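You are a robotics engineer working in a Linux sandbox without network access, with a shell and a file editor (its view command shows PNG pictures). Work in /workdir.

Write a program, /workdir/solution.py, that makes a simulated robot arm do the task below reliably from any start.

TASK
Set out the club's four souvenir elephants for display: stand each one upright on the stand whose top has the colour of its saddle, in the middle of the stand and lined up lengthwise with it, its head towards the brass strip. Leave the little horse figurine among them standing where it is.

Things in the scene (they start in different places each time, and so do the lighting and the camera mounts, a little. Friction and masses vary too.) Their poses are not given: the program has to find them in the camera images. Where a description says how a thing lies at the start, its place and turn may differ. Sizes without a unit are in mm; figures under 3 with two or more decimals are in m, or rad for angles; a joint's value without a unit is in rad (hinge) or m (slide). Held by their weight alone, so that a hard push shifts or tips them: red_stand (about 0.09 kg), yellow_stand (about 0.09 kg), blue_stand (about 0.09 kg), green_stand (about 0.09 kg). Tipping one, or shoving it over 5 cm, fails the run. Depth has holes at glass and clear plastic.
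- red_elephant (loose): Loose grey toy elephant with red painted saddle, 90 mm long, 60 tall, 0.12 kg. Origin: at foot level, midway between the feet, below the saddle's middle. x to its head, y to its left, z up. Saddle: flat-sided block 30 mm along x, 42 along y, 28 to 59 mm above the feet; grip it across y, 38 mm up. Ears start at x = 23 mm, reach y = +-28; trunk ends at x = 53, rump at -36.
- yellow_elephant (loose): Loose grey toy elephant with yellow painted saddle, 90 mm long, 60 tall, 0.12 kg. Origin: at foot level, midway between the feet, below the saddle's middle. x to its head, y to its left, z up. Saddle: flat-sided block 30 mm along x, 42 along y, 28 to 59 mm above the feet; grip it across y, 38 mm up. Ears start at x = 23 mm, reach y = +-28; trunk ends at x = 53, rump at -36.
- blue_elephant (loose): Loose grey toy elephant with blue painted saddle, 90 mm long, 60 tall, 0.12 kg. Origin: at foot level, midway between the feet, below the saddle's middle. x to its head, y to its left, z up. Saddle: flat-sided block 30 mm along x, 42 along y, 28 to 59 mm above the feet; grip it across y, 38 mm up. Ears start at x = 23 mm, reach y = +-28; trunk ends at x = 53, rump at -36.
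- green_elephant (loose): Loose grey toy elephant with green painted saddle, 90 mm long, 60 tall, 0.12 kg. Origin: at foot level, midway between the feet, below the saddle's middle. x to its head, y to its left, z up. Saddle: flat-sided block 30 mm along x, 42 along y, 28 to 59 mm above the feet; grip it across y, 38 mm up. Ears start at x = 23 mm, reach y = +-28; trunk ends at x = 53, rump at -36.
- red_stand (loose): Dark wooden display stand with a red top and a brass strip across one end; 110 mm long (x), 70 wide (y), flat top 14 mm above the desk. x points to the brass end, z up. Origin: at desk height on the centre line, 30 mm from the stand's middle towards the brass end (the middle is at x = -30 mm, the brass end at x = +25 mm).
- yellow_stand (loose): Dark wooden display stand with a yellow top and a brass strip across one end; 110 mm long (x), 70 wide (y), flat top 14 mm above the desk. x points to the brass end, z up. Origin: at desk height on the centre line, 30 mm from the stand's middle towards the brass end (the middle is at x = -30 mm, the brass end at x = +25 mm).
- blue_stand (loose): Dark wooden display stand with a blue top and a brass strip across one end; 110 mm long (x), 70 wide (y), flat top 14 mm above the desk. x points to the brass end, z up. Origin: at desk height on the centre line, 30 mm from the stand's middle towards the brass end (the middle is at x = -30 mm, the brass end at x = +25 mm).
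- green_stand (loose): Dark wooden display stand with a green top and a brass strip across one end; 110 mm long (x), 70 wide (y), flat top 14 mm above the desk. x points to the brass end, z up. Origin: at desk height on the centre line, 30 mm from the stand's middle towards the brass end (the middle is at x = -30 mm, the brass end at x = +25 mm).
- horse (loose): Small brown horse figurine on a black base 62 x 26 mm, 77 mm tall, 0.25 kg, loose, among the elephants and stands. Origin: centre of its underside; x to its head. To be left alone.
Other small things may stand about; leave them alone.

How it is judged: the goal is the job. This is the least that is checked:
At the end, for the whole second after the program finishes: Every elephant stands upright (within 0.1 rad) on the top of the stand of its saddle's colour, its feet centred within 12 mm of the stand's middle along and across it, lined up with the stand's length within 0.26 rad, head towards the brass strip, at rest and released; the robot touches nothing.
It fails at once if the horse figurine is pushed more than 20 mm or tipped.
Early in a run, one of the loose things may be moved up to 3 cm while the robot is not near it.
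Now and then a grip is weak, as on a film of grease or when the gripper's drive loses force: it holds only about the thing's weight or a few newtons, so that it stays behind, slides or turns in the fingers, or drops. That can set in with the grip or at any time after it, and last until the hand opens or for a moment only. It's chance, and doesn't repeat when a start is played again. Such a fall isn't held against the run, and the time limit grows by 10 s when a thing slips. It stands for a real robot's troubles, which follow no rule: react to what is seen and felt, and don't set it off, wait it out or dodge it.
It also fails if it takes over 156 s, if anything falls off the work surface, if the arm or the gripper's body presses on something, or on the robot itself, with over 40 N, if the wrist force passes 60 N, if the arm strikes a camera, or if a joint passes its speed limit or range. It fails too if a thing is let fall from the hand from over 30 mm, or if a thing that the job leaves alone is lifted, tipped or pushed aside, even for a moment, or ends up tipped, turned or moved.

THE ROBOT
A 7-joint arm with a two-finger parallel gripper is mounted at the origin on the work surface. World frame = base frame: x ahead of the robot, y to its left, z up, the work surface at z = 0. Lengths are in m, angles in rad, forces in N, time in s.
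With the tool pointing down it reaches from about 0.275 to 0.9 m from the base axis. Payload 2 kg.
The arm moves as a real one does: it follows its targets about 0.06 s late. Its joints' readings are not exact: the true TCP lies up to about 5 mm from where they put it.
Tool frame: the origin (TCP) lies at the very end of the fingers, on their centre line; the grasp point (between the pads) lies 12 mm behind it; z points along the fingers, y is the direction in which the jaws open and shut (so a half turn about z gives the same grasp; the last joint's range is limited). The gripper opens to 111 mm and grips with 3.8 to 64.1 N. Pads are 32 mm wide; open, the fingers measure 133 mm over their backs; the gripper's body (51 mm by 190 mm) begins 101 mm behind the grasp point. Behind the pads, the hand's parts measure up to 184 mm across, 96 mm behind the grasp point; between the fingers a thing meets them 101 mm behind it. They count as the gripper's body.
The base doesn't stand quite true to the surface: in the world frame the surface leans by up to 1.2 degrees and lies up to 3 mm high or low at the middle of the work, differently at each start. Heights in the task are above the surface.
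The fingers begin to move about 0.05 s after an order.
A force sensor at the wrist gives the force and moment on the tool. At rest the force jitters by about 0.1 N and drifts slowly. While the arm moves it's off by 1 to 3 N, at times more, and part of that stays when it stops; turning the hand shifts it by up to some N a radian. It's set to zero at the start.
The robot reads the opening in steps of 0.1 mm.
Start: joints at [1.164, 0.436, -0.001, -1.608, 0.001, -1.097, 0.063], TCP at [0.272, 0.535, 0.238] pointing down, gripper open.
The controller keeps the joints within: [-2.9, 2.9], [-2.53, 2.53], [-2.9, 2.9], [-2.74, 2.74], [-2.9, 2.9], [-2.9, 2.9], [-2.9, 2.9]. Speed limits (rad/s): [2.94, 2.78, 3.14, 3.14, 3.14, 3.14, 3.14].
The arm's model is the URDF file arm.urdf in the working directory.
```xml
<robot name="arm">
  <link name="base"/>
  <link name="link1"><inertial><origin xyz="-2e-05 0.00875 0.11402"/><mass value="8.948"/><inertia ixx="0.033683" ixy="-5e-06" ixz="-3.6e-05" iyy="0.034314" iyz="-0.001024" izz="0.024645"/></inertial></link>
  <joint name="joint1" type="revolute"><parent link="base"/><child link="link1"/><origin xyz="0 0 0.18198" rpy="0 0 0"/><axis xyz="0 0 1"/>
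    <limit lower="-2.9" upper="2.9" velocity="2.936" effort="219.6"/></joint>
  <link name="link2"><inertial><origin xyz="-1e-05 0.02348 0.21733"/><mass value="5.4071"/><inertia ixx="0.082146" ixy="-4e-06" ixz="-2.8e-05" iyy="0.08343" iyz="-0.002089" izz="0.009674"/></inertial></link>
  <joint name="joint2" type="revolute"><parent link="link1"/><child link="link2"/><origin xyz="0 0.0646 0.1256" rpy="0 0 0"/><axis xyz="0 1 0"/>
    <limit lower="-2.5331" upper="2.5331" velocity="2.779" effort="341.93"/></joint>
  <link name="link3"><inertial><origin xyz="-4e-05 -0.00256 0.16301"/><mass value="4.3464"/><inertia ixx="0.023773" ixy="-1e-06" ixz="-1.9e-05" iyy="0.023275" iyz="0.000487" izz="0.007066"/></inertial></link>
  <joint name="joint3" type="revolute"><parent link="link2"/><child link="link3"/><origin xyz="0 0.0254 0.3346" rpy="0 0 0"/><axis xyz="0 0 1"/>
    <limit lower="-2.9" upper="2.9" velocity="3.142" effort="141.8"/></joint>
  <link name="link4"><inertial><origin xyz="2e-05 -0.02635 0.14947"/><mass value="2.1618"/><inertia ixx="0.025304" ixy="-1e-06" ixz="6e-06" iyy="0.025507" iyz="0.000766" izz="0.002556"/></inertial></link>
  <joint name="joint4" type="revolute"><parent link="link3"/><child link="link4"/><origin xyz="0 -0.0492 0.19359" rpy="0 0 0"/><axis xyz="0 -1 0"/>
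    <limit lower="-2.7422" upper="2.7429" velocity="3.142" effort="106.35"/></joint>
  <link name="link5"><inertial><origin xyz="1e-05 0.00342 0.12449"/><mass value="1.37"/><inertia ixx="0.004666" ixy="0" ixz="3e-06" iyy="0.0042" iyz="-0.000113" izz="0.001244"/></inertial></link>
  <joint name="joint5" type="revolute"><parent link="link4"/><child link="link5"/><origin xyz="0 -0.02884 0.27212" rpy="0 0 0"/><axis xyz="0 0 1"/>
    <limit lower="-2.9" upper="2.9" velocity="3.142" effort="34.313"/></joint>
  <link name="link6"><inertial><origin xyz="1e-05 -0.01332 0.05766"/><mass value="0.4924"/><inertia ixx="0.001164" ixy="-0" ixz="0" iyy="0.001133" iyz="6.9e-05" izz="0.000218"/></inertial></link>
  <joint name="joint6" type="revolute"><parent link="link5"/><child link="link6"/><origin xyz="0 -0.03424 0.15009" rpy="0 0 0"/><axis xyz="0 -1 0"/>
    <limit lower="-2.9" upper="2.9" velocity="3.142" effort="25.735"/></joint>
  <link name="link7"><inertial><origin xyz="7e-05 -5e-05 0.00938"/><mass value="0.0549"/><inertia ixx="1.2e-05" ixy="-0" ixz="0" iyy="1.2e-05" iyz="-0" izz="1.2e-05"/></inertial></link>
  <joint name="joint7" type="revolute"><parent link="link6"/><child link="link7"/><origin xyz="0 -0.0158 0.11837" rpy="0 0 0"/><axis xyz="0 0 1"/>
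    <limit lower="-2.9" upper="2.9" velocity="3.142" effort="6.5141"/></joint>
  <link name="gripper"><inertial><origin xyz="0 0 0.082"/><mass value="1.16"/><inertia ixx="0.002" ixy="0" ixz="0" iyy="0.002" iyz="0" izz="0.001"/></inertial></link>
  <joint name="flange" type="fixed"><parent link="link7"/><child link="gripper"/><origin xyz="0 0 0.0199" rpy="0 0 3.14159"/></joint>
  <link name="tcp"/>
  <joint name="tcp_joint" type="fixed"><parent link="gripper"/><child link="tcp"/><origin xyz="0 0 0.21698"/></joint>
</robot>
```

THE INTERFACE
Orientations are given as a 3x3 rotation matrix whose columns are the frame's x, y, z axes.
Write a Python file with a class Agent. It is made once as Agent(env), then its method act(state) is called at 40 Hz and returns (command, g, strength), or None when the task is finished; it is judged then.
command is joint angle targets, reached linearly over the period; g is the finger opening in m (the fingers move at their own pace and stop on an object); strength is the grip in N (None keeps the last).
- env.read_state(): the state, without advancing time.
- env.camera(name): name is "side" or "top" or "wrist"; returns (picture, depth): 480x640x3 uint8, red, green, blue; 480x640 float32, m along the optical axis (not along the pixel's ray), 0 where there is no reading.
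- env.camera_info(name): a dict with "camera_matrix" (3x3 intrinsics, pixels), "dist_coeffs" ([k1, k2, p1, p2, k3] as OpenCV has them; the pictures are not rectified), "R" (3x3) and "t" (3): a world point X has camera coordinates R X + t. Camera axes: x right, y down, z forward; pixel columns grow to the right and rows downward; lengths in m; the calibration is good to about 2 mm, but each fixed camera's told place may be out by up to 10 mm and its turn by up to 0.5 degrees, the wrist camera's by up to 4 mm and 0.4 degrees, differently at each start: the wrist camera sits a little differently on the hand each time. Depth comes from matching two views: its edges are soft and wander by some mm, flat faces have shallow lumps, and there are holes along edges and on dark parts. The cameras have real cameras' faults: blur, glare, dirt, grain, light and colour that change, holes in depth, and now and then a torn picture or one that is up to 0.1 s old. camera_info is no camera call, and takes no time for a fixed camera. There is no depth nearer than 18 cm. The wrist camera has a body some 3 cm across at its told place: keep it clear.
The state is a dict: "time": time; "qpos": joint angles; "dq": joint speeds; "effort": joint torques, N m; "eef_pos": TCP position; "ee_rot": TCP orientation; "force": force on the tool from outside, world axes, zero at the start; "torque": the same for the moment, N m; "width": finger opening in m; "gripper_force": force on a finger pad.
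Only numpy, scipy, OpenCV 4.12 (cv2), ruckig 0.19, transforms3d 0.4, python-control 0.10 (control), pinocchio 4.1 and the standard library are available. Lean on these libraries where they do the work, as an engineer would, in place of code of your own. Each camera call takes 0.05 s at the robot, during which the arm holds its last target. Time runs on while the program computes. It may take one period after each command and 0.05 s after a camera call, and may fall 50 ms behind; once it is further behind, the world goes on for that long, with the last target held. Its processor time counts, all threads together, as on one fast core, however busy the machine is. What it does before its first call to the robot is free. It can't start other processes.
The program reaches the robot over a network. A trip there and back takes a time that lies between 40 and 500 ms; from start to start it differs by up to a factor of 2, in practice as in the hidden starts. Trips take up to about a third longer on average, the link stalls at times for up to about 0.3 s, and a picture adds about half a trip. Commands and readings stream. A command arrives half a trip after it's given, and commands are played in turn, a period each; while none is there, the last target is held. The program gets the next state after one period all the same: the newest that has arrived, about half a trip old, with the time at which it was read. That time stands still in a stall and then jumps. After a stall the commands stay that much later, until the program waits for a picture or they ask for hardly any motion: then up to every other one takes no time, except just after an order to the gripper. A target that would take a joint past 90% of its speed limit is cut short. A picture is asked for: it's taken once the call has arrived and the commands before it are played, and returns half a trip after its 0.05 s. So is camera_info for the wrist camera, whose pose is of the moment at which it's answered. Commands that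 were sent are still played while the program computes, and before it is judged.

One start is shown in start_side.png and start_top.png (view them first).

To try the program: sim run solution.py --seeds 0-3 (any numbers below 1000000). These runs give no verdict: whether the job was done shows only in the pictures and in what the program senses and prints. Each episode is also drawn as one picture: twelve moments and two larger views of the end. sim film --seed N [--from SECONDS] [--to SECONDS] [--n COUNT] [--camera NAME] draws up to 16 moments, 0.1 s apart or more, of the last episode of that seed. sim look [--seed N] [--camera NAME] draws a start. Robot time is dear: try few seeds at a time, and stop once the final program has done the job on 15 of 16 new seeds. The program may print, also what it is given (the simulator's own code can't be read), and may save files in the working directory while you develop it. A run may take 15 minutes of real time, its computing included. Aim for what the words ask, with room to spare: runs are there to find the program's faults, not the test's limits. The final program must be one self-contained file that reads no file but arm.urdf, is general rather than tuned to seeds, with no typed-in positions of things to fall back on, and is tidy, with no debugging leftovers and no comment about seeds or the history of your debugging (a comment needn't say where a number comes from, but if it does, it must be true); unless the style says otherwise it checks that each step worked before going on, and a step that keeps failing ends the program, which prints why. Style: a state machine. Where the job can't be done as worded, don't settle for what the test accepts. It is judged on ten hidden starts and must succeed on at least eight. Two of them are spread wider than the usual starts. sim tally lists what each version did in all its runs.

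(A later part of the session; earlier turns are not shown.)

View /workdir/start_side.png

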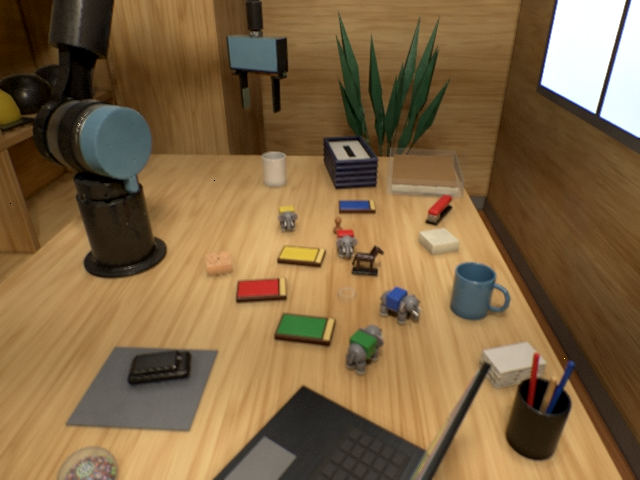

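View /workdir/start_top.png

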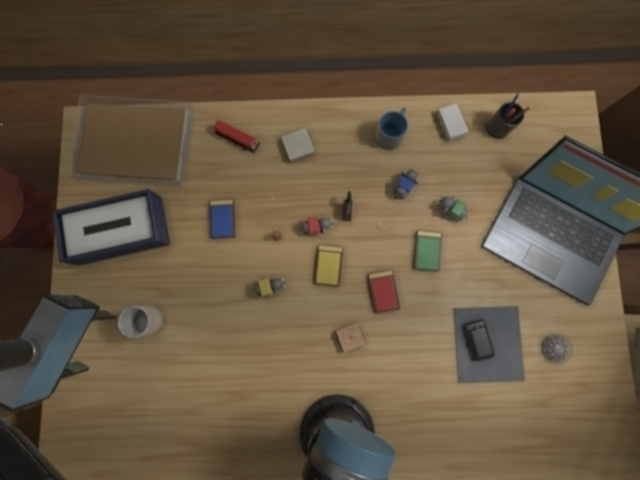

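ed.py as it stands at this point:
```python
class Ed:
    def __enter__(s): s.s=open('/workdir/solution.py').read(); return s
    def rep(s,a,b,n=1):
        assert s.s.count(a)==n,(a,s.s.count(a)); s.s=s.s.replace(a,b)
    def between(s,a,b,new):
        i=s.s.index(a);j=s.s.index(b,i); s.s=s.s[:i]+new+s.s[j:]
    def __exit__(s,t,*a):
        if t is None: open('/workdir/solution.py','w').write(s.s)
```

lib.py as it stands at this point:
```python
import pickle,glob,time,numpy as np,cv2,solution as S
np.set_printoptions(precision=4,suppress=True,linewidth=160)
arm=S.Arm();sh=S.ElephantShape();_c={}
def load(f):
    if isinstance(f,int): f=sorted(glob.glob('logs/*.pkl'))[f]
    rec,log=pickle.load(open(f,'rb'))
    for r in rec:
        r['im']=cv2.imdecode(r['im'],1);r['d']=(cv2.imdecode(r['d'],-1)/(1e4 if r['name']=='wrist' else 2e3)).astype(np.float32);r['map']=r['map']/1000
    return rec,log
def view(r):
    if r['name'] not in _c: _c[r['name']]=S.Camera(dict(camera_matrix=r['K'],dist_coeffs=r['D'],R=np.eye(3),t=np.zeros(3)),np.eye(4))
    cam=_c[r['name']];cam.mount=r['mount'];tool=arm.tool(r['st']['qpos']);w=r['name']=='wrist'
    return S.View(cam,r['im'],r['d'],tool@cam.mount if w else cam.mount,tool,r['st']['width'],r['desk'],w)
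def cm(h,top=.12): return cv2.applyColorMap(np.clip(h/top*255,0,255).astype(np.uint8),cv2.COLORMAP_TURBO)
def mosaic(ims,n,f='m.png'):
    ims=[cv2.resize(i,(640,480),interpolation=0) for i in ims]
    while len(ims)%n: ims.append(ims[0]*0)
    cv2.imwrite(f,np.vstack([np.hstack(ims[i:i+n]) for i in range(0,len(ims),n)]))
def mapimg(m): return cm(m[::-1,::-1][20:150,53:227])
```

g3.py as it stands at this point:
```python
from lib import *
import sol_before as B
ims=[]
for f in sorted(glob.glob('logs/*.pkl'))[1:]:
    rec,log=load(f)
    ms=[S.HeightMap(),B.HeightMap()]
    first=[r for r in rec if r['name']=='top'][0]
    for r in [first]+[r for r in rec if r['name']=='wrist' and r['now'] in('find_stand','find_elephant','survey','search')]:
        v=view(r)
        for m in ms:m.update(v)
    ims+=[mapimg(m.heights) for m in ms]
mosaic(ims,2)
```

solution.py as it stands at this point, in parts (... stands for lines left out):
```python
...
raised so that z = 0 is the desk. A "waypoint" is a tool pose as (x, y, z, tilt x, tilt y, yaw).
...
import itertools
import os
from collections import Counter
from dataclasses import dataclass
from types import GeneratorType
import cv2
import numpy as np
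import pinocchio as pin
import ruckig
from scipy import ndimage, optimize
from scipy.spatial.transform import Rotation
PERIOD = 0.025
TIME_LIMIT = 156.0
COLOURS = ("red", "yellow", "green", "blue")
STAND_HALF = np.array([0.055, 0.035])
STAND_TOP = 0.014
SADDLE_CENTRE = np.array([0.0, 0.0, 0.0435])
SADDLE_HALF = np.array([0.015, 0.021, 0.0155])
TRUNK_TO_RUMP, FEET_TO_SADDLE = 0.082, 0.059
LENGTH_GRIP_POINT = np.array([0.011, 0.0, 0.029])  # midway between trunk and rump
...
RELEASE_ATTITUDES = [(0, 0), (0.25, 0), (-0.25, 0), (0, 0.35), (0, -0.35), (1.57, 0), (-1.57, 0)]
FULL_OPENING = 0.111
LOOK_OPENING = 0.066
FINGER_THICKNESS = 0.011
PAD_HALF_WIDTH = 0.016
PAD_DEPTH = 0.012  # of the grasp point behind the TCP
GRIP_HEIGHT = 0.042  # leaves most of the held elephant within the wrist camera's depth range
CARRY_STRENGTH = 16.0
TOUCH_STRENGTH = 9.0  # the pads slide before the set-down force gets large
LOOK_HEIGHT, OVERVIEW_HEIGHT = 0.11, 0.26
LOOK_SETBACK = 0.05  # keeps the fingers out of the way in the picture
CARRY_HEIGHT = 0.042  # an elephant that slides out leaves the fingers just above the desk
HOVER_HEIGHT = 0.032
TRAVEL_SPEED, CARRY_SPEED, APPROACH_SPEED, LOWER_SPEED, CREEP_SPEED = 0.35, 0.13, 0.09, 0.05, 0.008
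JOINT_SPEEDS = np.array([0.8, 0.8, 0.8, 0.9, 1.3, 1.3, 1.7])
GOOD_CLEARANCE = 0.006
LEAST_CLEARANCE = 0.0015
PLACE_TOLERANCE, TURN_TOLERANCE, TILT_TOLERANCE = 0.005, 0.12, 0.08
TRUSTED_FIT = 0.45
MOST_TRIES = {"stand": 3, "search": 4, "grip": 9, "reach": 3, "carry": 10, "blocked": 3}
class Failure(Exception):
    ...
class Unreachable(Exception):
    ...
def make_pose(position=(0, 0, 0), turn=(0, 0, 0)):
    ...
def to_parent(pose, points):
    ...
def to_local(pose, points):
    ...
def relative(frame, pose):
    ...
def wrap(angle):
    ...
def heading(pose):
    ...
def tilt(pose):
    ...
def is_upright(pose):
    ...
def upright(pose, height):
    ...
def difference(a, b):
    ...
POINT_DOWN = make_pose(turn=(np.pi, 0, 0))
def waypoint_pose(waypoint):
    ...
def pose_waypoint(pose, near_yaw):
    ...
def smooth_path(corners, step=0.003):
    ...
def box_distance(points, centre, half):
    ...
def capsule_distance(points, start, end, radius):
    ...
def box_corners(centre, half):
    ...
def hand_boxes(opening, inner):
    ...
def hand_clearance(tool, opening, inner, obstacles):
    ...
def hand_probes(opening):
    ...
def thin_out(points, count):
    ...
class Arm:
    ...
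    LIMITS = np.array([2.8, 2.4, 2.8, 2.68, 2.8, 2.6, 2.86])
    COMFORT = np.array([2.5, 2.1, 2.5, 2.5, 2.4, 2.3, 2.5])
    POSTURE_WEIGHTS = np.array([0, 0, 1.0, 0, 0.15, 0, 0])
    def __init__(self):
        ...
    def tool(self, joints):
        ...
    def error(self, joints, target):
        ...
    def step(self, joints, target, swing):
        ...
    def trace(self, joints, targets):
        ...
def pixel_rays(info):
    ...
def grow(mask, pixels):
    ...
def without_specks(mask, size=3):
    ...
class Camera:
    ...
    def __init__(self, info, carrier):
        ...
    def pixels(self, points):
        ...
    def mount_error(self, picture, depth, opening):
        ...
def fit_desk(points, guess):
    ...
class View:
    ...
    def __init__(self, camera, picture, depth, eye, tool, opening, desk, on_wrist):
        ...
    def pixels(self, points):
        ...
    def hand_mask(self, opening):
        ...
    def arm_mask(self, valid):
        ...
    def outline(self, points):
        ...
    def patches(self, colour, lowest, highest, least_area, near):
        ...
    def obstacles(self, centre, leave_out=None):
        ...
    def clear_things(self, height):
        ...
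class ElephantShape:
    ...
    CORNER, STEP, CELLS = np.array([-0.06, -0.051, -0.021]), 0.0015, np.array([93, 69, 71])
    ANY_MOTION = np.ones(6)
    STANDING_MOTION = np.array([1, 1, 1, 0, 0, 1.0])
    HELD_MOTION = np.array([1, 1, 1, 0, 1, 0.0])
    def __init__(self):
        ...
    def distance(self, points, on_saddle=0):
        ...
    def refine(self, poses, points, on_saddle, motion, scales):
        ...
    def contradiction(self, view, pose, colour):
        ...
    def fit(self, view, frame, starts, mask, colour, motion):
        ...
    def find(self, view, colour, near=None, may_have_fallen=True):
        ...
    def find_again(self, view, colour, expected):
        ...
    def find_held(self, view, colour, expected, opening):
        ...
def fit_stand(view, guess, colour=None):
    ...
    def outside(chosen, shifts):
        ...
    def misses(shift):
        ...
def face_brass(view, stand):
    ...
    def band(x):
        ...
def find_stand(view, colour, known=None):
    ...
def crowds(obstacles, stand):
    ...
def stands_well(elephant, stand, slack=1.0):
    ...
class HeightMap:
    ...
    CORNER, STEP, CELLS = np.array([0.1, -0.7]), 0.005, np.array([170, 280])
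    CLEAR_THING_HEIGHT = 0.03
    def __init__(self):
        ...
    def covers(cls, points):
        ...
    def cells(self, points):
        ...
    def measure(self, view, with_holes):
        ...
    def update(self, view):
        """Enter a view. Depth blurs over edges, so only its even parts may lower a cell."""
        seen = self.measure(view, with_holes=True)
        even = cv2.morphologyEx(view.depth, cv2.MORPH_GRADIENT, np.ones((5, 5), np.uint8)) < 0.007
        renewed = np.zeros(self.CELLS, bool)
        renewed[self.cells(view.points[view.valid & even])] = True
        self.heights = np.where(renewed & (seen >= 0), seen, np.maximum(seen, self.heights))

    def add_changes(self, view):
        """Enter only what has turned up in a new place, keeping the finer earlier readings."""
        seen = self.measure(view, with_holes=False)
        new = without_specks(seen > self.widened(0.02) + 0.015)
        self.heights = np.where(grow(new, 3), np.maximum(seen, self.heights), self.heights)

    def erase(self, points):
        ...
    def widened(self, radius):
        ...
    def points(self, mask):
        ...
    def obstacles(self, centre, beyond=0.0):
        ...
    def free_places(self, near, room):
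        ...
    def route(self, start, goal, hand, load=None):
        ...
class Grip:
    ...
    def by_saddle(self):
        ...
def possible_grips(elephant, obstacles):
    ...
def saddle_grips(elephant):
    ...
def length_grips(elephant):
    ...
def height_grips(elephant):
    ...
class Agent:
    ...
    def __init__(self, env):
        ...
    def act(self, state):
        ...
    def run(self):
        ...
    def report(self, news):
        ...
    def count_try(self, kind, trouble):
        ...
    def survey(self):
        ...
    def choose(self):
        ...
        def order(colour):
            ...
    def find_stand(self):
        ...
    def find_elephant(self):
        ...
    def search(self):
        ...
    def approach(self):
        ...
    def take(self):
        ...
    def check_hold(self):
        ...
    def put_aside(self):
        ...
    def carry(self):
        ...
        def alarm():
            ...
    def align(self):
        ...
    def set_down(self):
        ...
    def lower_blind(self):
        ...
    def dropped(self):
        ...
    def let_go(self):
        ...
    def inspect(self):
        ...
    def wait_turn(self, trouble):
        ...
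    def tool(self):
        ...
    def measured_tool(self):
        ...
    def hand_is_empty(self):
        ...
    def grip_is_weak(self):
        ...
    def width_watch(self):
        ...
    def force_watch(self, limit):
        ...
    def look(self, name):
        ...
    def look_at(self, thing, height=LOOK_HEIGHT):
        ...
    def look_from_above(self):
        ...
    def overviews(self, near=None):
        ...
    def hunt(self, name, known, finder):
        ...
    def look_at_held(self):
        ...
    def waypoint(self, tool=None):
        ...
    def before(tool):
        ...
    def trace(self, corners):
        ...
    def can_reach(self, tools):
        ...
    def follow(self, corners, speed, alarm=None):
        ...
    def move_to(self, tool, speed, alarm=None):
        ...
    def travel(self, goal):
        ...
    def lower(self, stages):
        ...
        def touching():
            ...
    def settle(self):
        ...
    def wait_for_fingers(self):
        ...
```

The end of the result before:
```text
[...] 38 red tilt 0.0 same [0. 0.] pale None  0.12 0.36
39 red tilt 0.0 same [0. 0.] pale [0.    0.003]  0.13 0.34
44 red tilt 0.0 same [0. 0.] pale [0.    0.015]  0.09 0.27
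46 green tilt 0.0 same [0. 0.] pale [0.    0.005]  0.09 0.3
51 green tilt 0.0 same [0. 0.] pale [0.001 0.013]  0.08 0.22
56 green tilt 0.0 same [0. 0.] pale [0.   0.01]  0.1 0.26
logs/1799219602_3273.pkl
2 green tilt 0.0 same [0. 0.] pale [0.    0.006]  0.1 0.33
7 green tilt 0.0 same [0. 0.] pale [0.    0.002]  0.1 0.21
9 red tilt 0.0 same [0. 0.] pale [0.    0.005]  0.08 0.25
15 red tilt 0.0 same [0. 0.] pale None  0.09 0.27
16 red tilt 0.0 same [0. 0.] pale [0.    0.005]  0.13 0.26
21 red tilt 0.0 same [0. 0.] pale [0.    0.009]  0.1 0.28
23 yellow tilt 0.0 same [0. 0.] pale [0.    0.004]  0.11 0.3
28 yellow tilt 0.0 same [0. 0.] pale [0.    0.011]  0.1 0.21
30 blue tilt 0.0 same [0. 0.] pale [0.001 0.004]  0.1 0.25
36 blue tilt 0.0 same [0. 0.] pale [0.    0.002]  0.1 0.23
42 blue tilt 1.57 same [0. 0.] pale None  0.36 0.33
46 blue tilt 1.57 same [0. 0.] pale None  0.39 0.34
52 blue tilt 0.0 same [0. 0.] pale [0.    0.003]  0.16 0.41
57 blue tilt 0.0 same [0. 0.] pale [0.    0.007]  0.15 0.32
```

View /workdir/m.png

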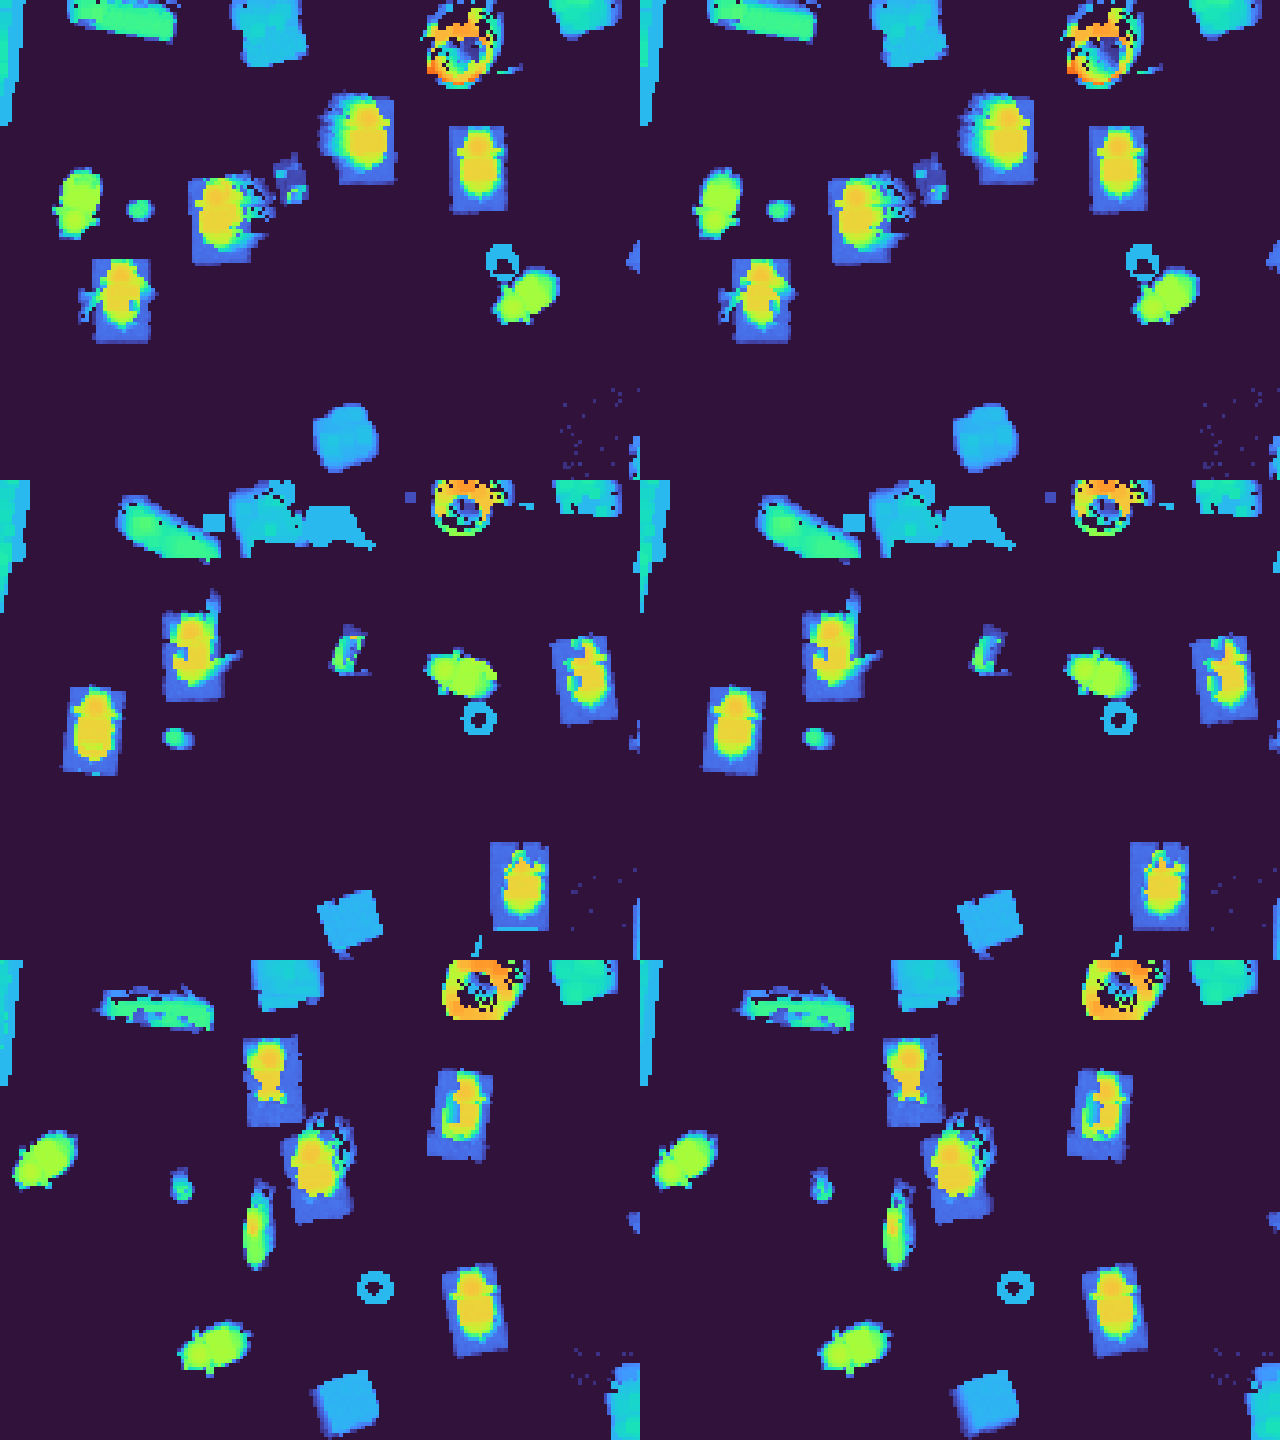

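```bash
cd /workdir && python - <<'E'
from ed import Ed
with Ed() as e:
    e.between('''        """Enter a view. Depth blurs''','''    def add_changes''','''        """Enter a view. It may see under things, so a cell sinks only if its top is seen through."""
        seen = self.measure(view, with_holes=True)
        lower = (seen >= 0) & (seen < self.heights)
        self.heights = np.maximum(seen, self.heights)
        if lower.any():
            tops = self.points(lower)
            nearest = ndimage.minimum_filter(view.depth * view.valid, 5, mode="constant")
            gone = nearest[view.pixels(tops)] - to_local(view.eye, tops)[:, 2] > 0.005
            self.heights[lower] = np.where(gone, seen[lower], tops[:, 2])

''')
E
cat > g3.py <<'E'
from lib import *
import sol_before as B
ims=[]
for f in sorted(glob.glob('logs/*.pkl')):
    rec,log=load(f)
    ms=[S.HeightMap(),B.HeightMap()]
    first=[r for r in rec if r['name']=='top'][0]
    for r in [first]+[r for r in rec if r['name']=='wrist' and r['now'] in('find_stand','find_elephant','survey','search')]:
        v=view(r)
        for m in ms:t=time.time();m.update(v)
        if r is first: ims.append(mapimg(ms[0].heights))
    ims+=[mapimg(m.heights) for m in ms]
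mosaic(ims,3)
E
python g3.py
```

View /workdir/m.png

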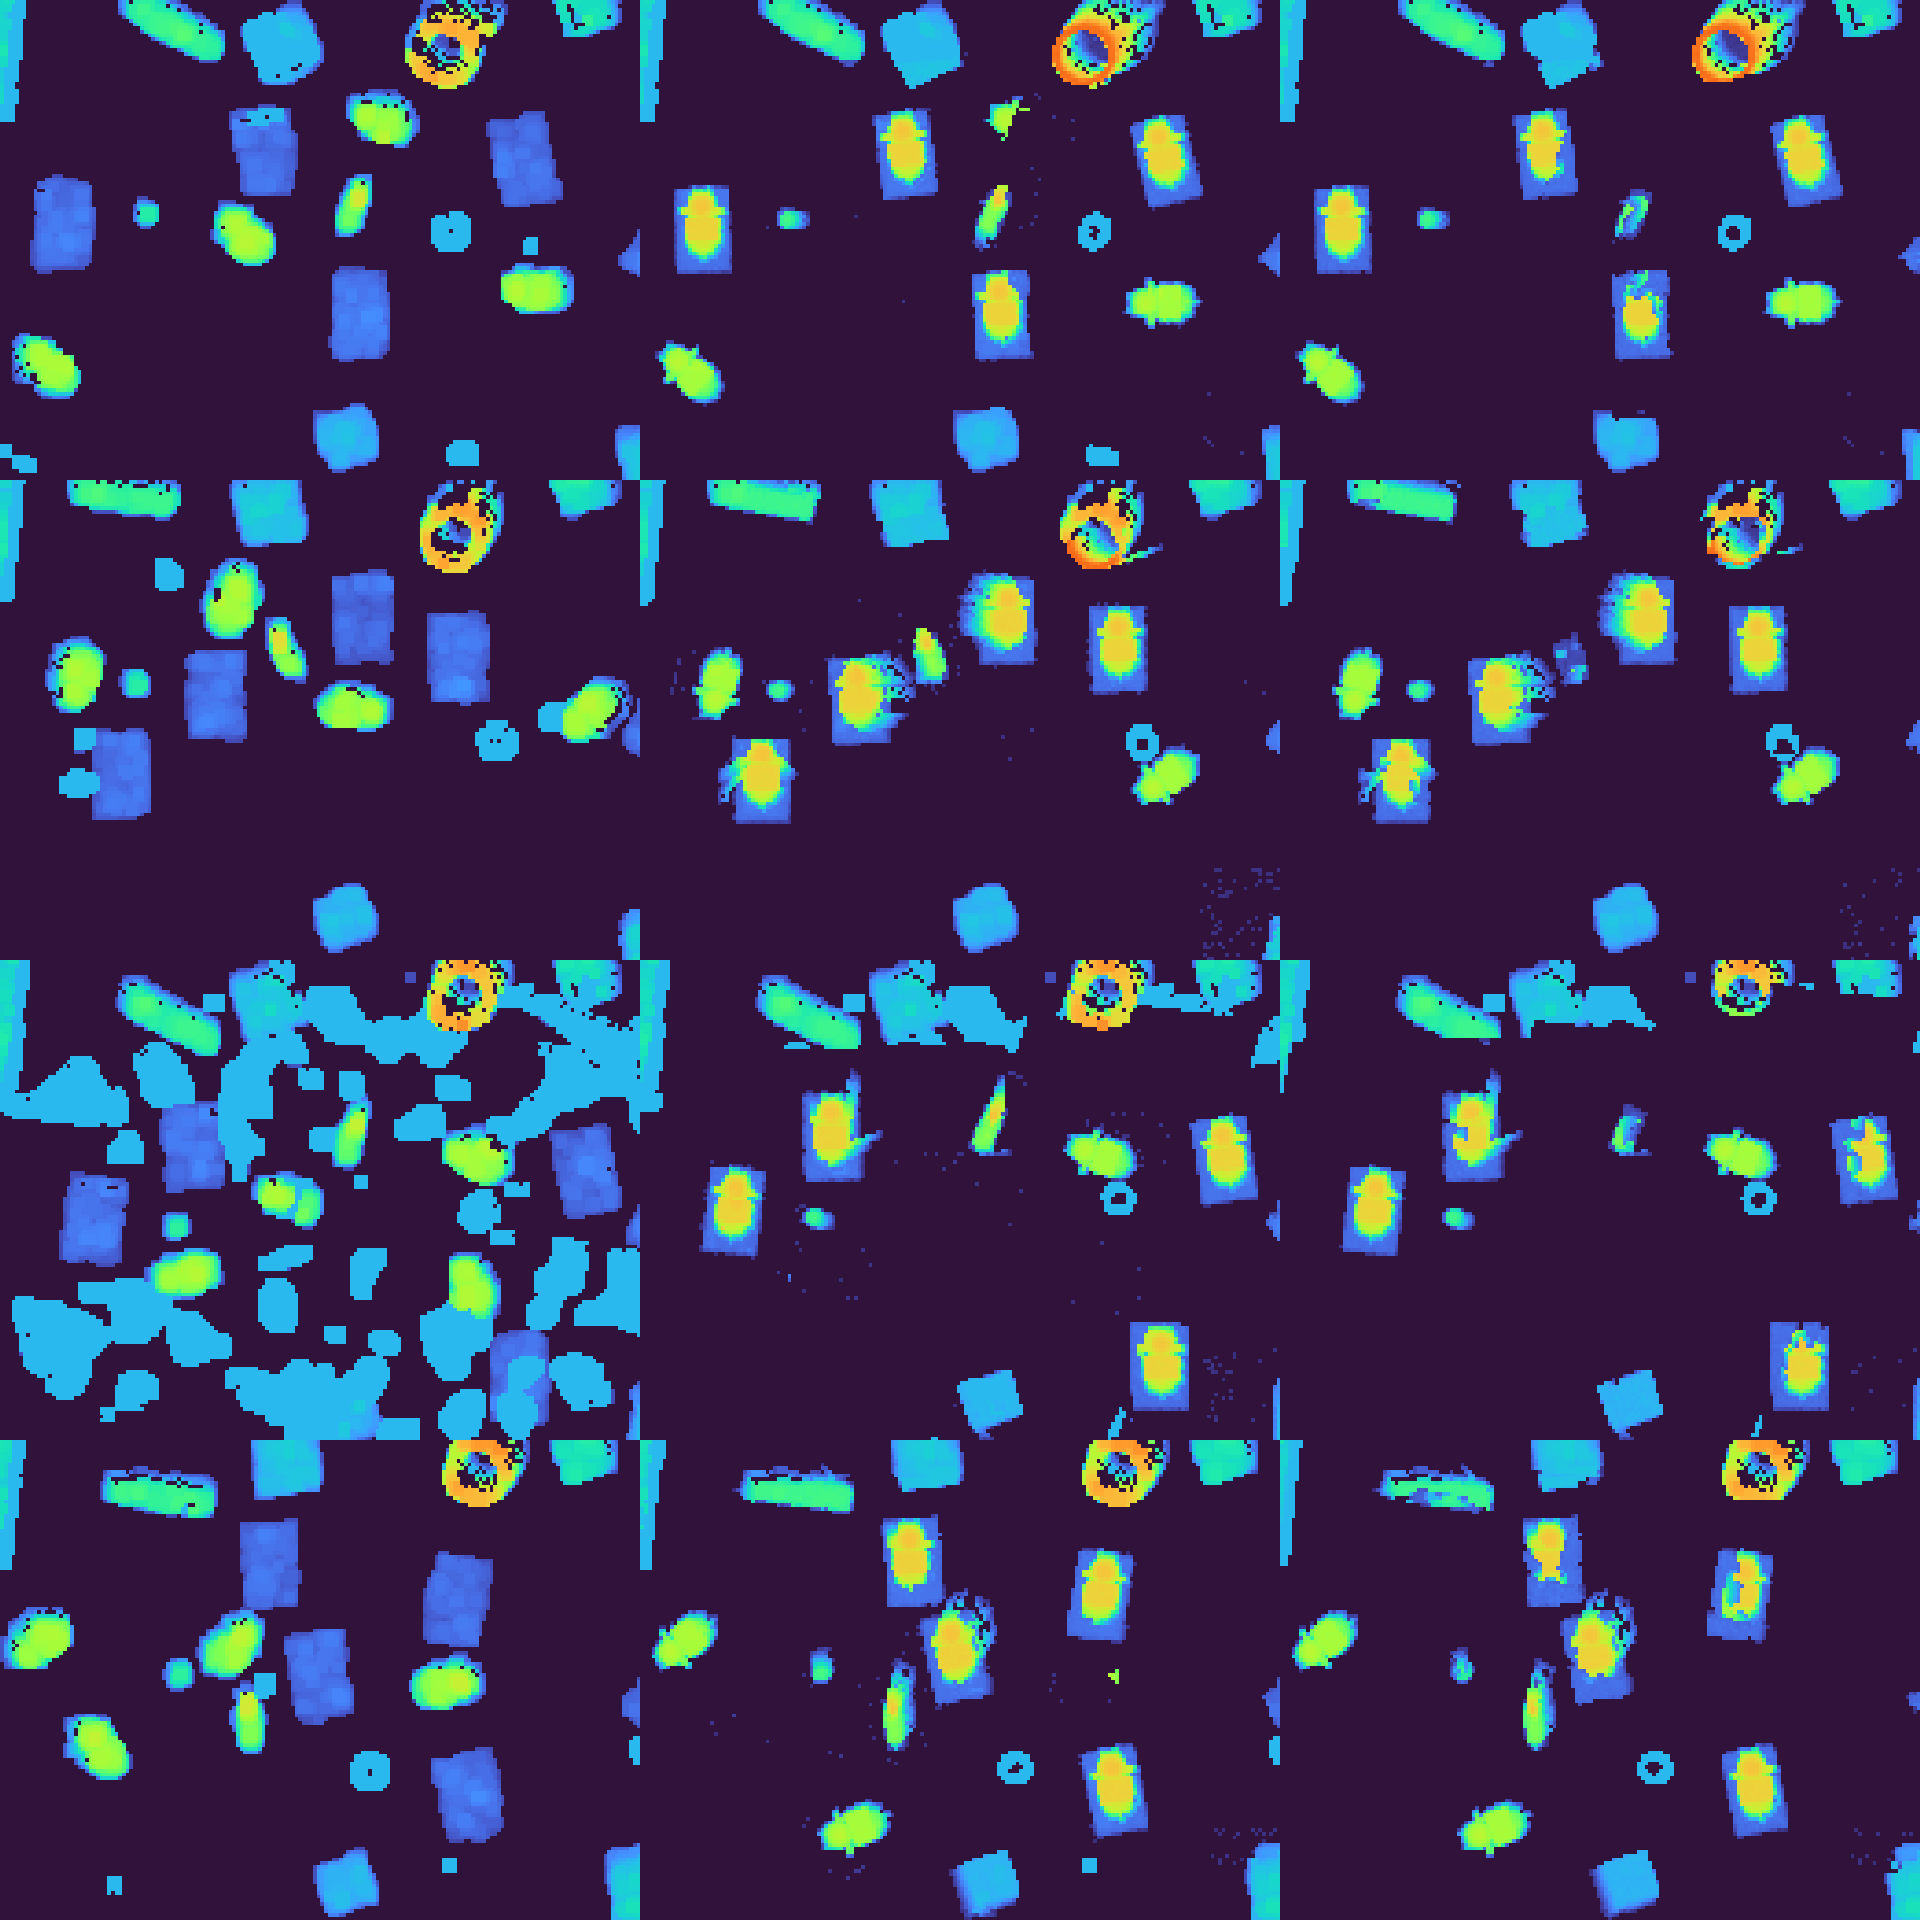

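```bash
cd /workdir && python - <<'E'
from ed import Ed
with Ed() as e:
    e.rep('''            gone = nearest[view.pixels(tops)] - to_local(view.eye, tops)[:, 2] > 0.005
''','''            gone = (nearest[view.pixels(tops)] - to_local(view.eye, tops)[:, 2] > 0.005) | (tops[:, 2] < 0.01)
''')
E
cat kin2.py; cat k1.txt | tail -20
```

```text
import numpy as np,solution as S,sys,time
np.set_printoptions(precision=2,suppress=True,linewidth=160)
rng=np.random.default_rng(int(sys.argv[1]));A=S.Agent(None);qm=np.zeros(7);T=[];low=[9,9]
def run(g):
    global qm
    n=0
    for _ in g:
        n+=1;qm=np.maximum(qm,abs(A.joints))
        if n%4==0:
            t=A.tool();low[0]=min(low[0],A.arm.data.oMi[4].translation[2]);low[1]=min(low[1],A.arm.data.oMi[6].translation[2])
    return n*.025
def look(n):
    return None
    yield
A.look=look;A.map.update=lambda v:None
for ep in range(50):
    A.joints=np.array([1.164,.436,0,-1.608,0,-1.097,.063]);A.yaw=1.101;A.state=dict(width=.066);A.opening=.066;A.home=A.waypoint()
    while 1:
        x,y=rng.uniform(.27,.75),rng.uniform(-.42,.42)
        if .31<np.hypot(x,y)<.8: break
    sg=rng.choice([-1,1]);e=S.make_pose((x,y,.0233),(0,0,rng.uniform(-3.14,3.14)))@S.make_pose(turn=(0,-.168,0))@S.make_pose(turn=(sg*1.57,0,0))
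    try:
        t=[];ph='le';run(A.look_at(e));t0=time.time()
        g=next((g for g in S.possible_grips(e,np.zeros((0,3))) if A.can_reach([A.before(g.tool),g.tool])),None);c=time.time()-t0
        if g is None: print(ep,'no grip');continue
        A.grip=g;tool=g.tool
        ph='b';t.append(run(A.travel(A.waypoint(A.before(tool)))));ph='g';run(A.move_to(tool,.09));ph='l';run(A.move_to(S.make_pose((0,0,.042))@tool,.09))
        A.held=S.relative(tool,e);t0=time.time();r=A.put_aside();c+=time.time()-t0
        if r!=A.carry: print(ep,'no put');continue
        if S.tilt(A.target)>.1: print(ep,'tilt',S.tilt(A.target),g.cost)
        put=A.target@np.linalg.inv(A.held);ph='c'
        t.append(run(A.follow(A.map.route(A.waypoint(),A.waypoint(S.make_pose((0,0,.032))@put),S.hand_probes(.082),S.to_parent(A.held,A.shape.probes)),.13)))
        ph='p';run(A.move_to(put,.05));ph='r';run(A.move_to(A.before(put),.13));ph='v';t.append(run(A.look_at(A.target)));T.append(t+[c])
        if abs(A.joints[4])>1 or A.joints[5]>0: print(ep,'posture',A.joints)
    except S.Unreachable as x: print(ep,ph,x,'e',e[:2,3],round(S.heading(e),2),A.joints,round(A.yaw,2))
print(qm,np.mean(T,0),np.max(T,0),low)
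26 tilt 1.57 17.2
30 posture [ 0.21  0.65  0.96 -1.81  2.52  1.02 -0.2 ]
42 posture [ 0.14  0.58  1.01 -1.96  2.53  0.94 -0.4 ]
[1.97 1.55 1.39 2.59 2.53 2.45 2.84] [2.95 3.15 3.43 0.31] [6.03 5.4  6.   1.28] [np.float64(0.30769826901089364), np.float64(0.18597861159695012)]
```

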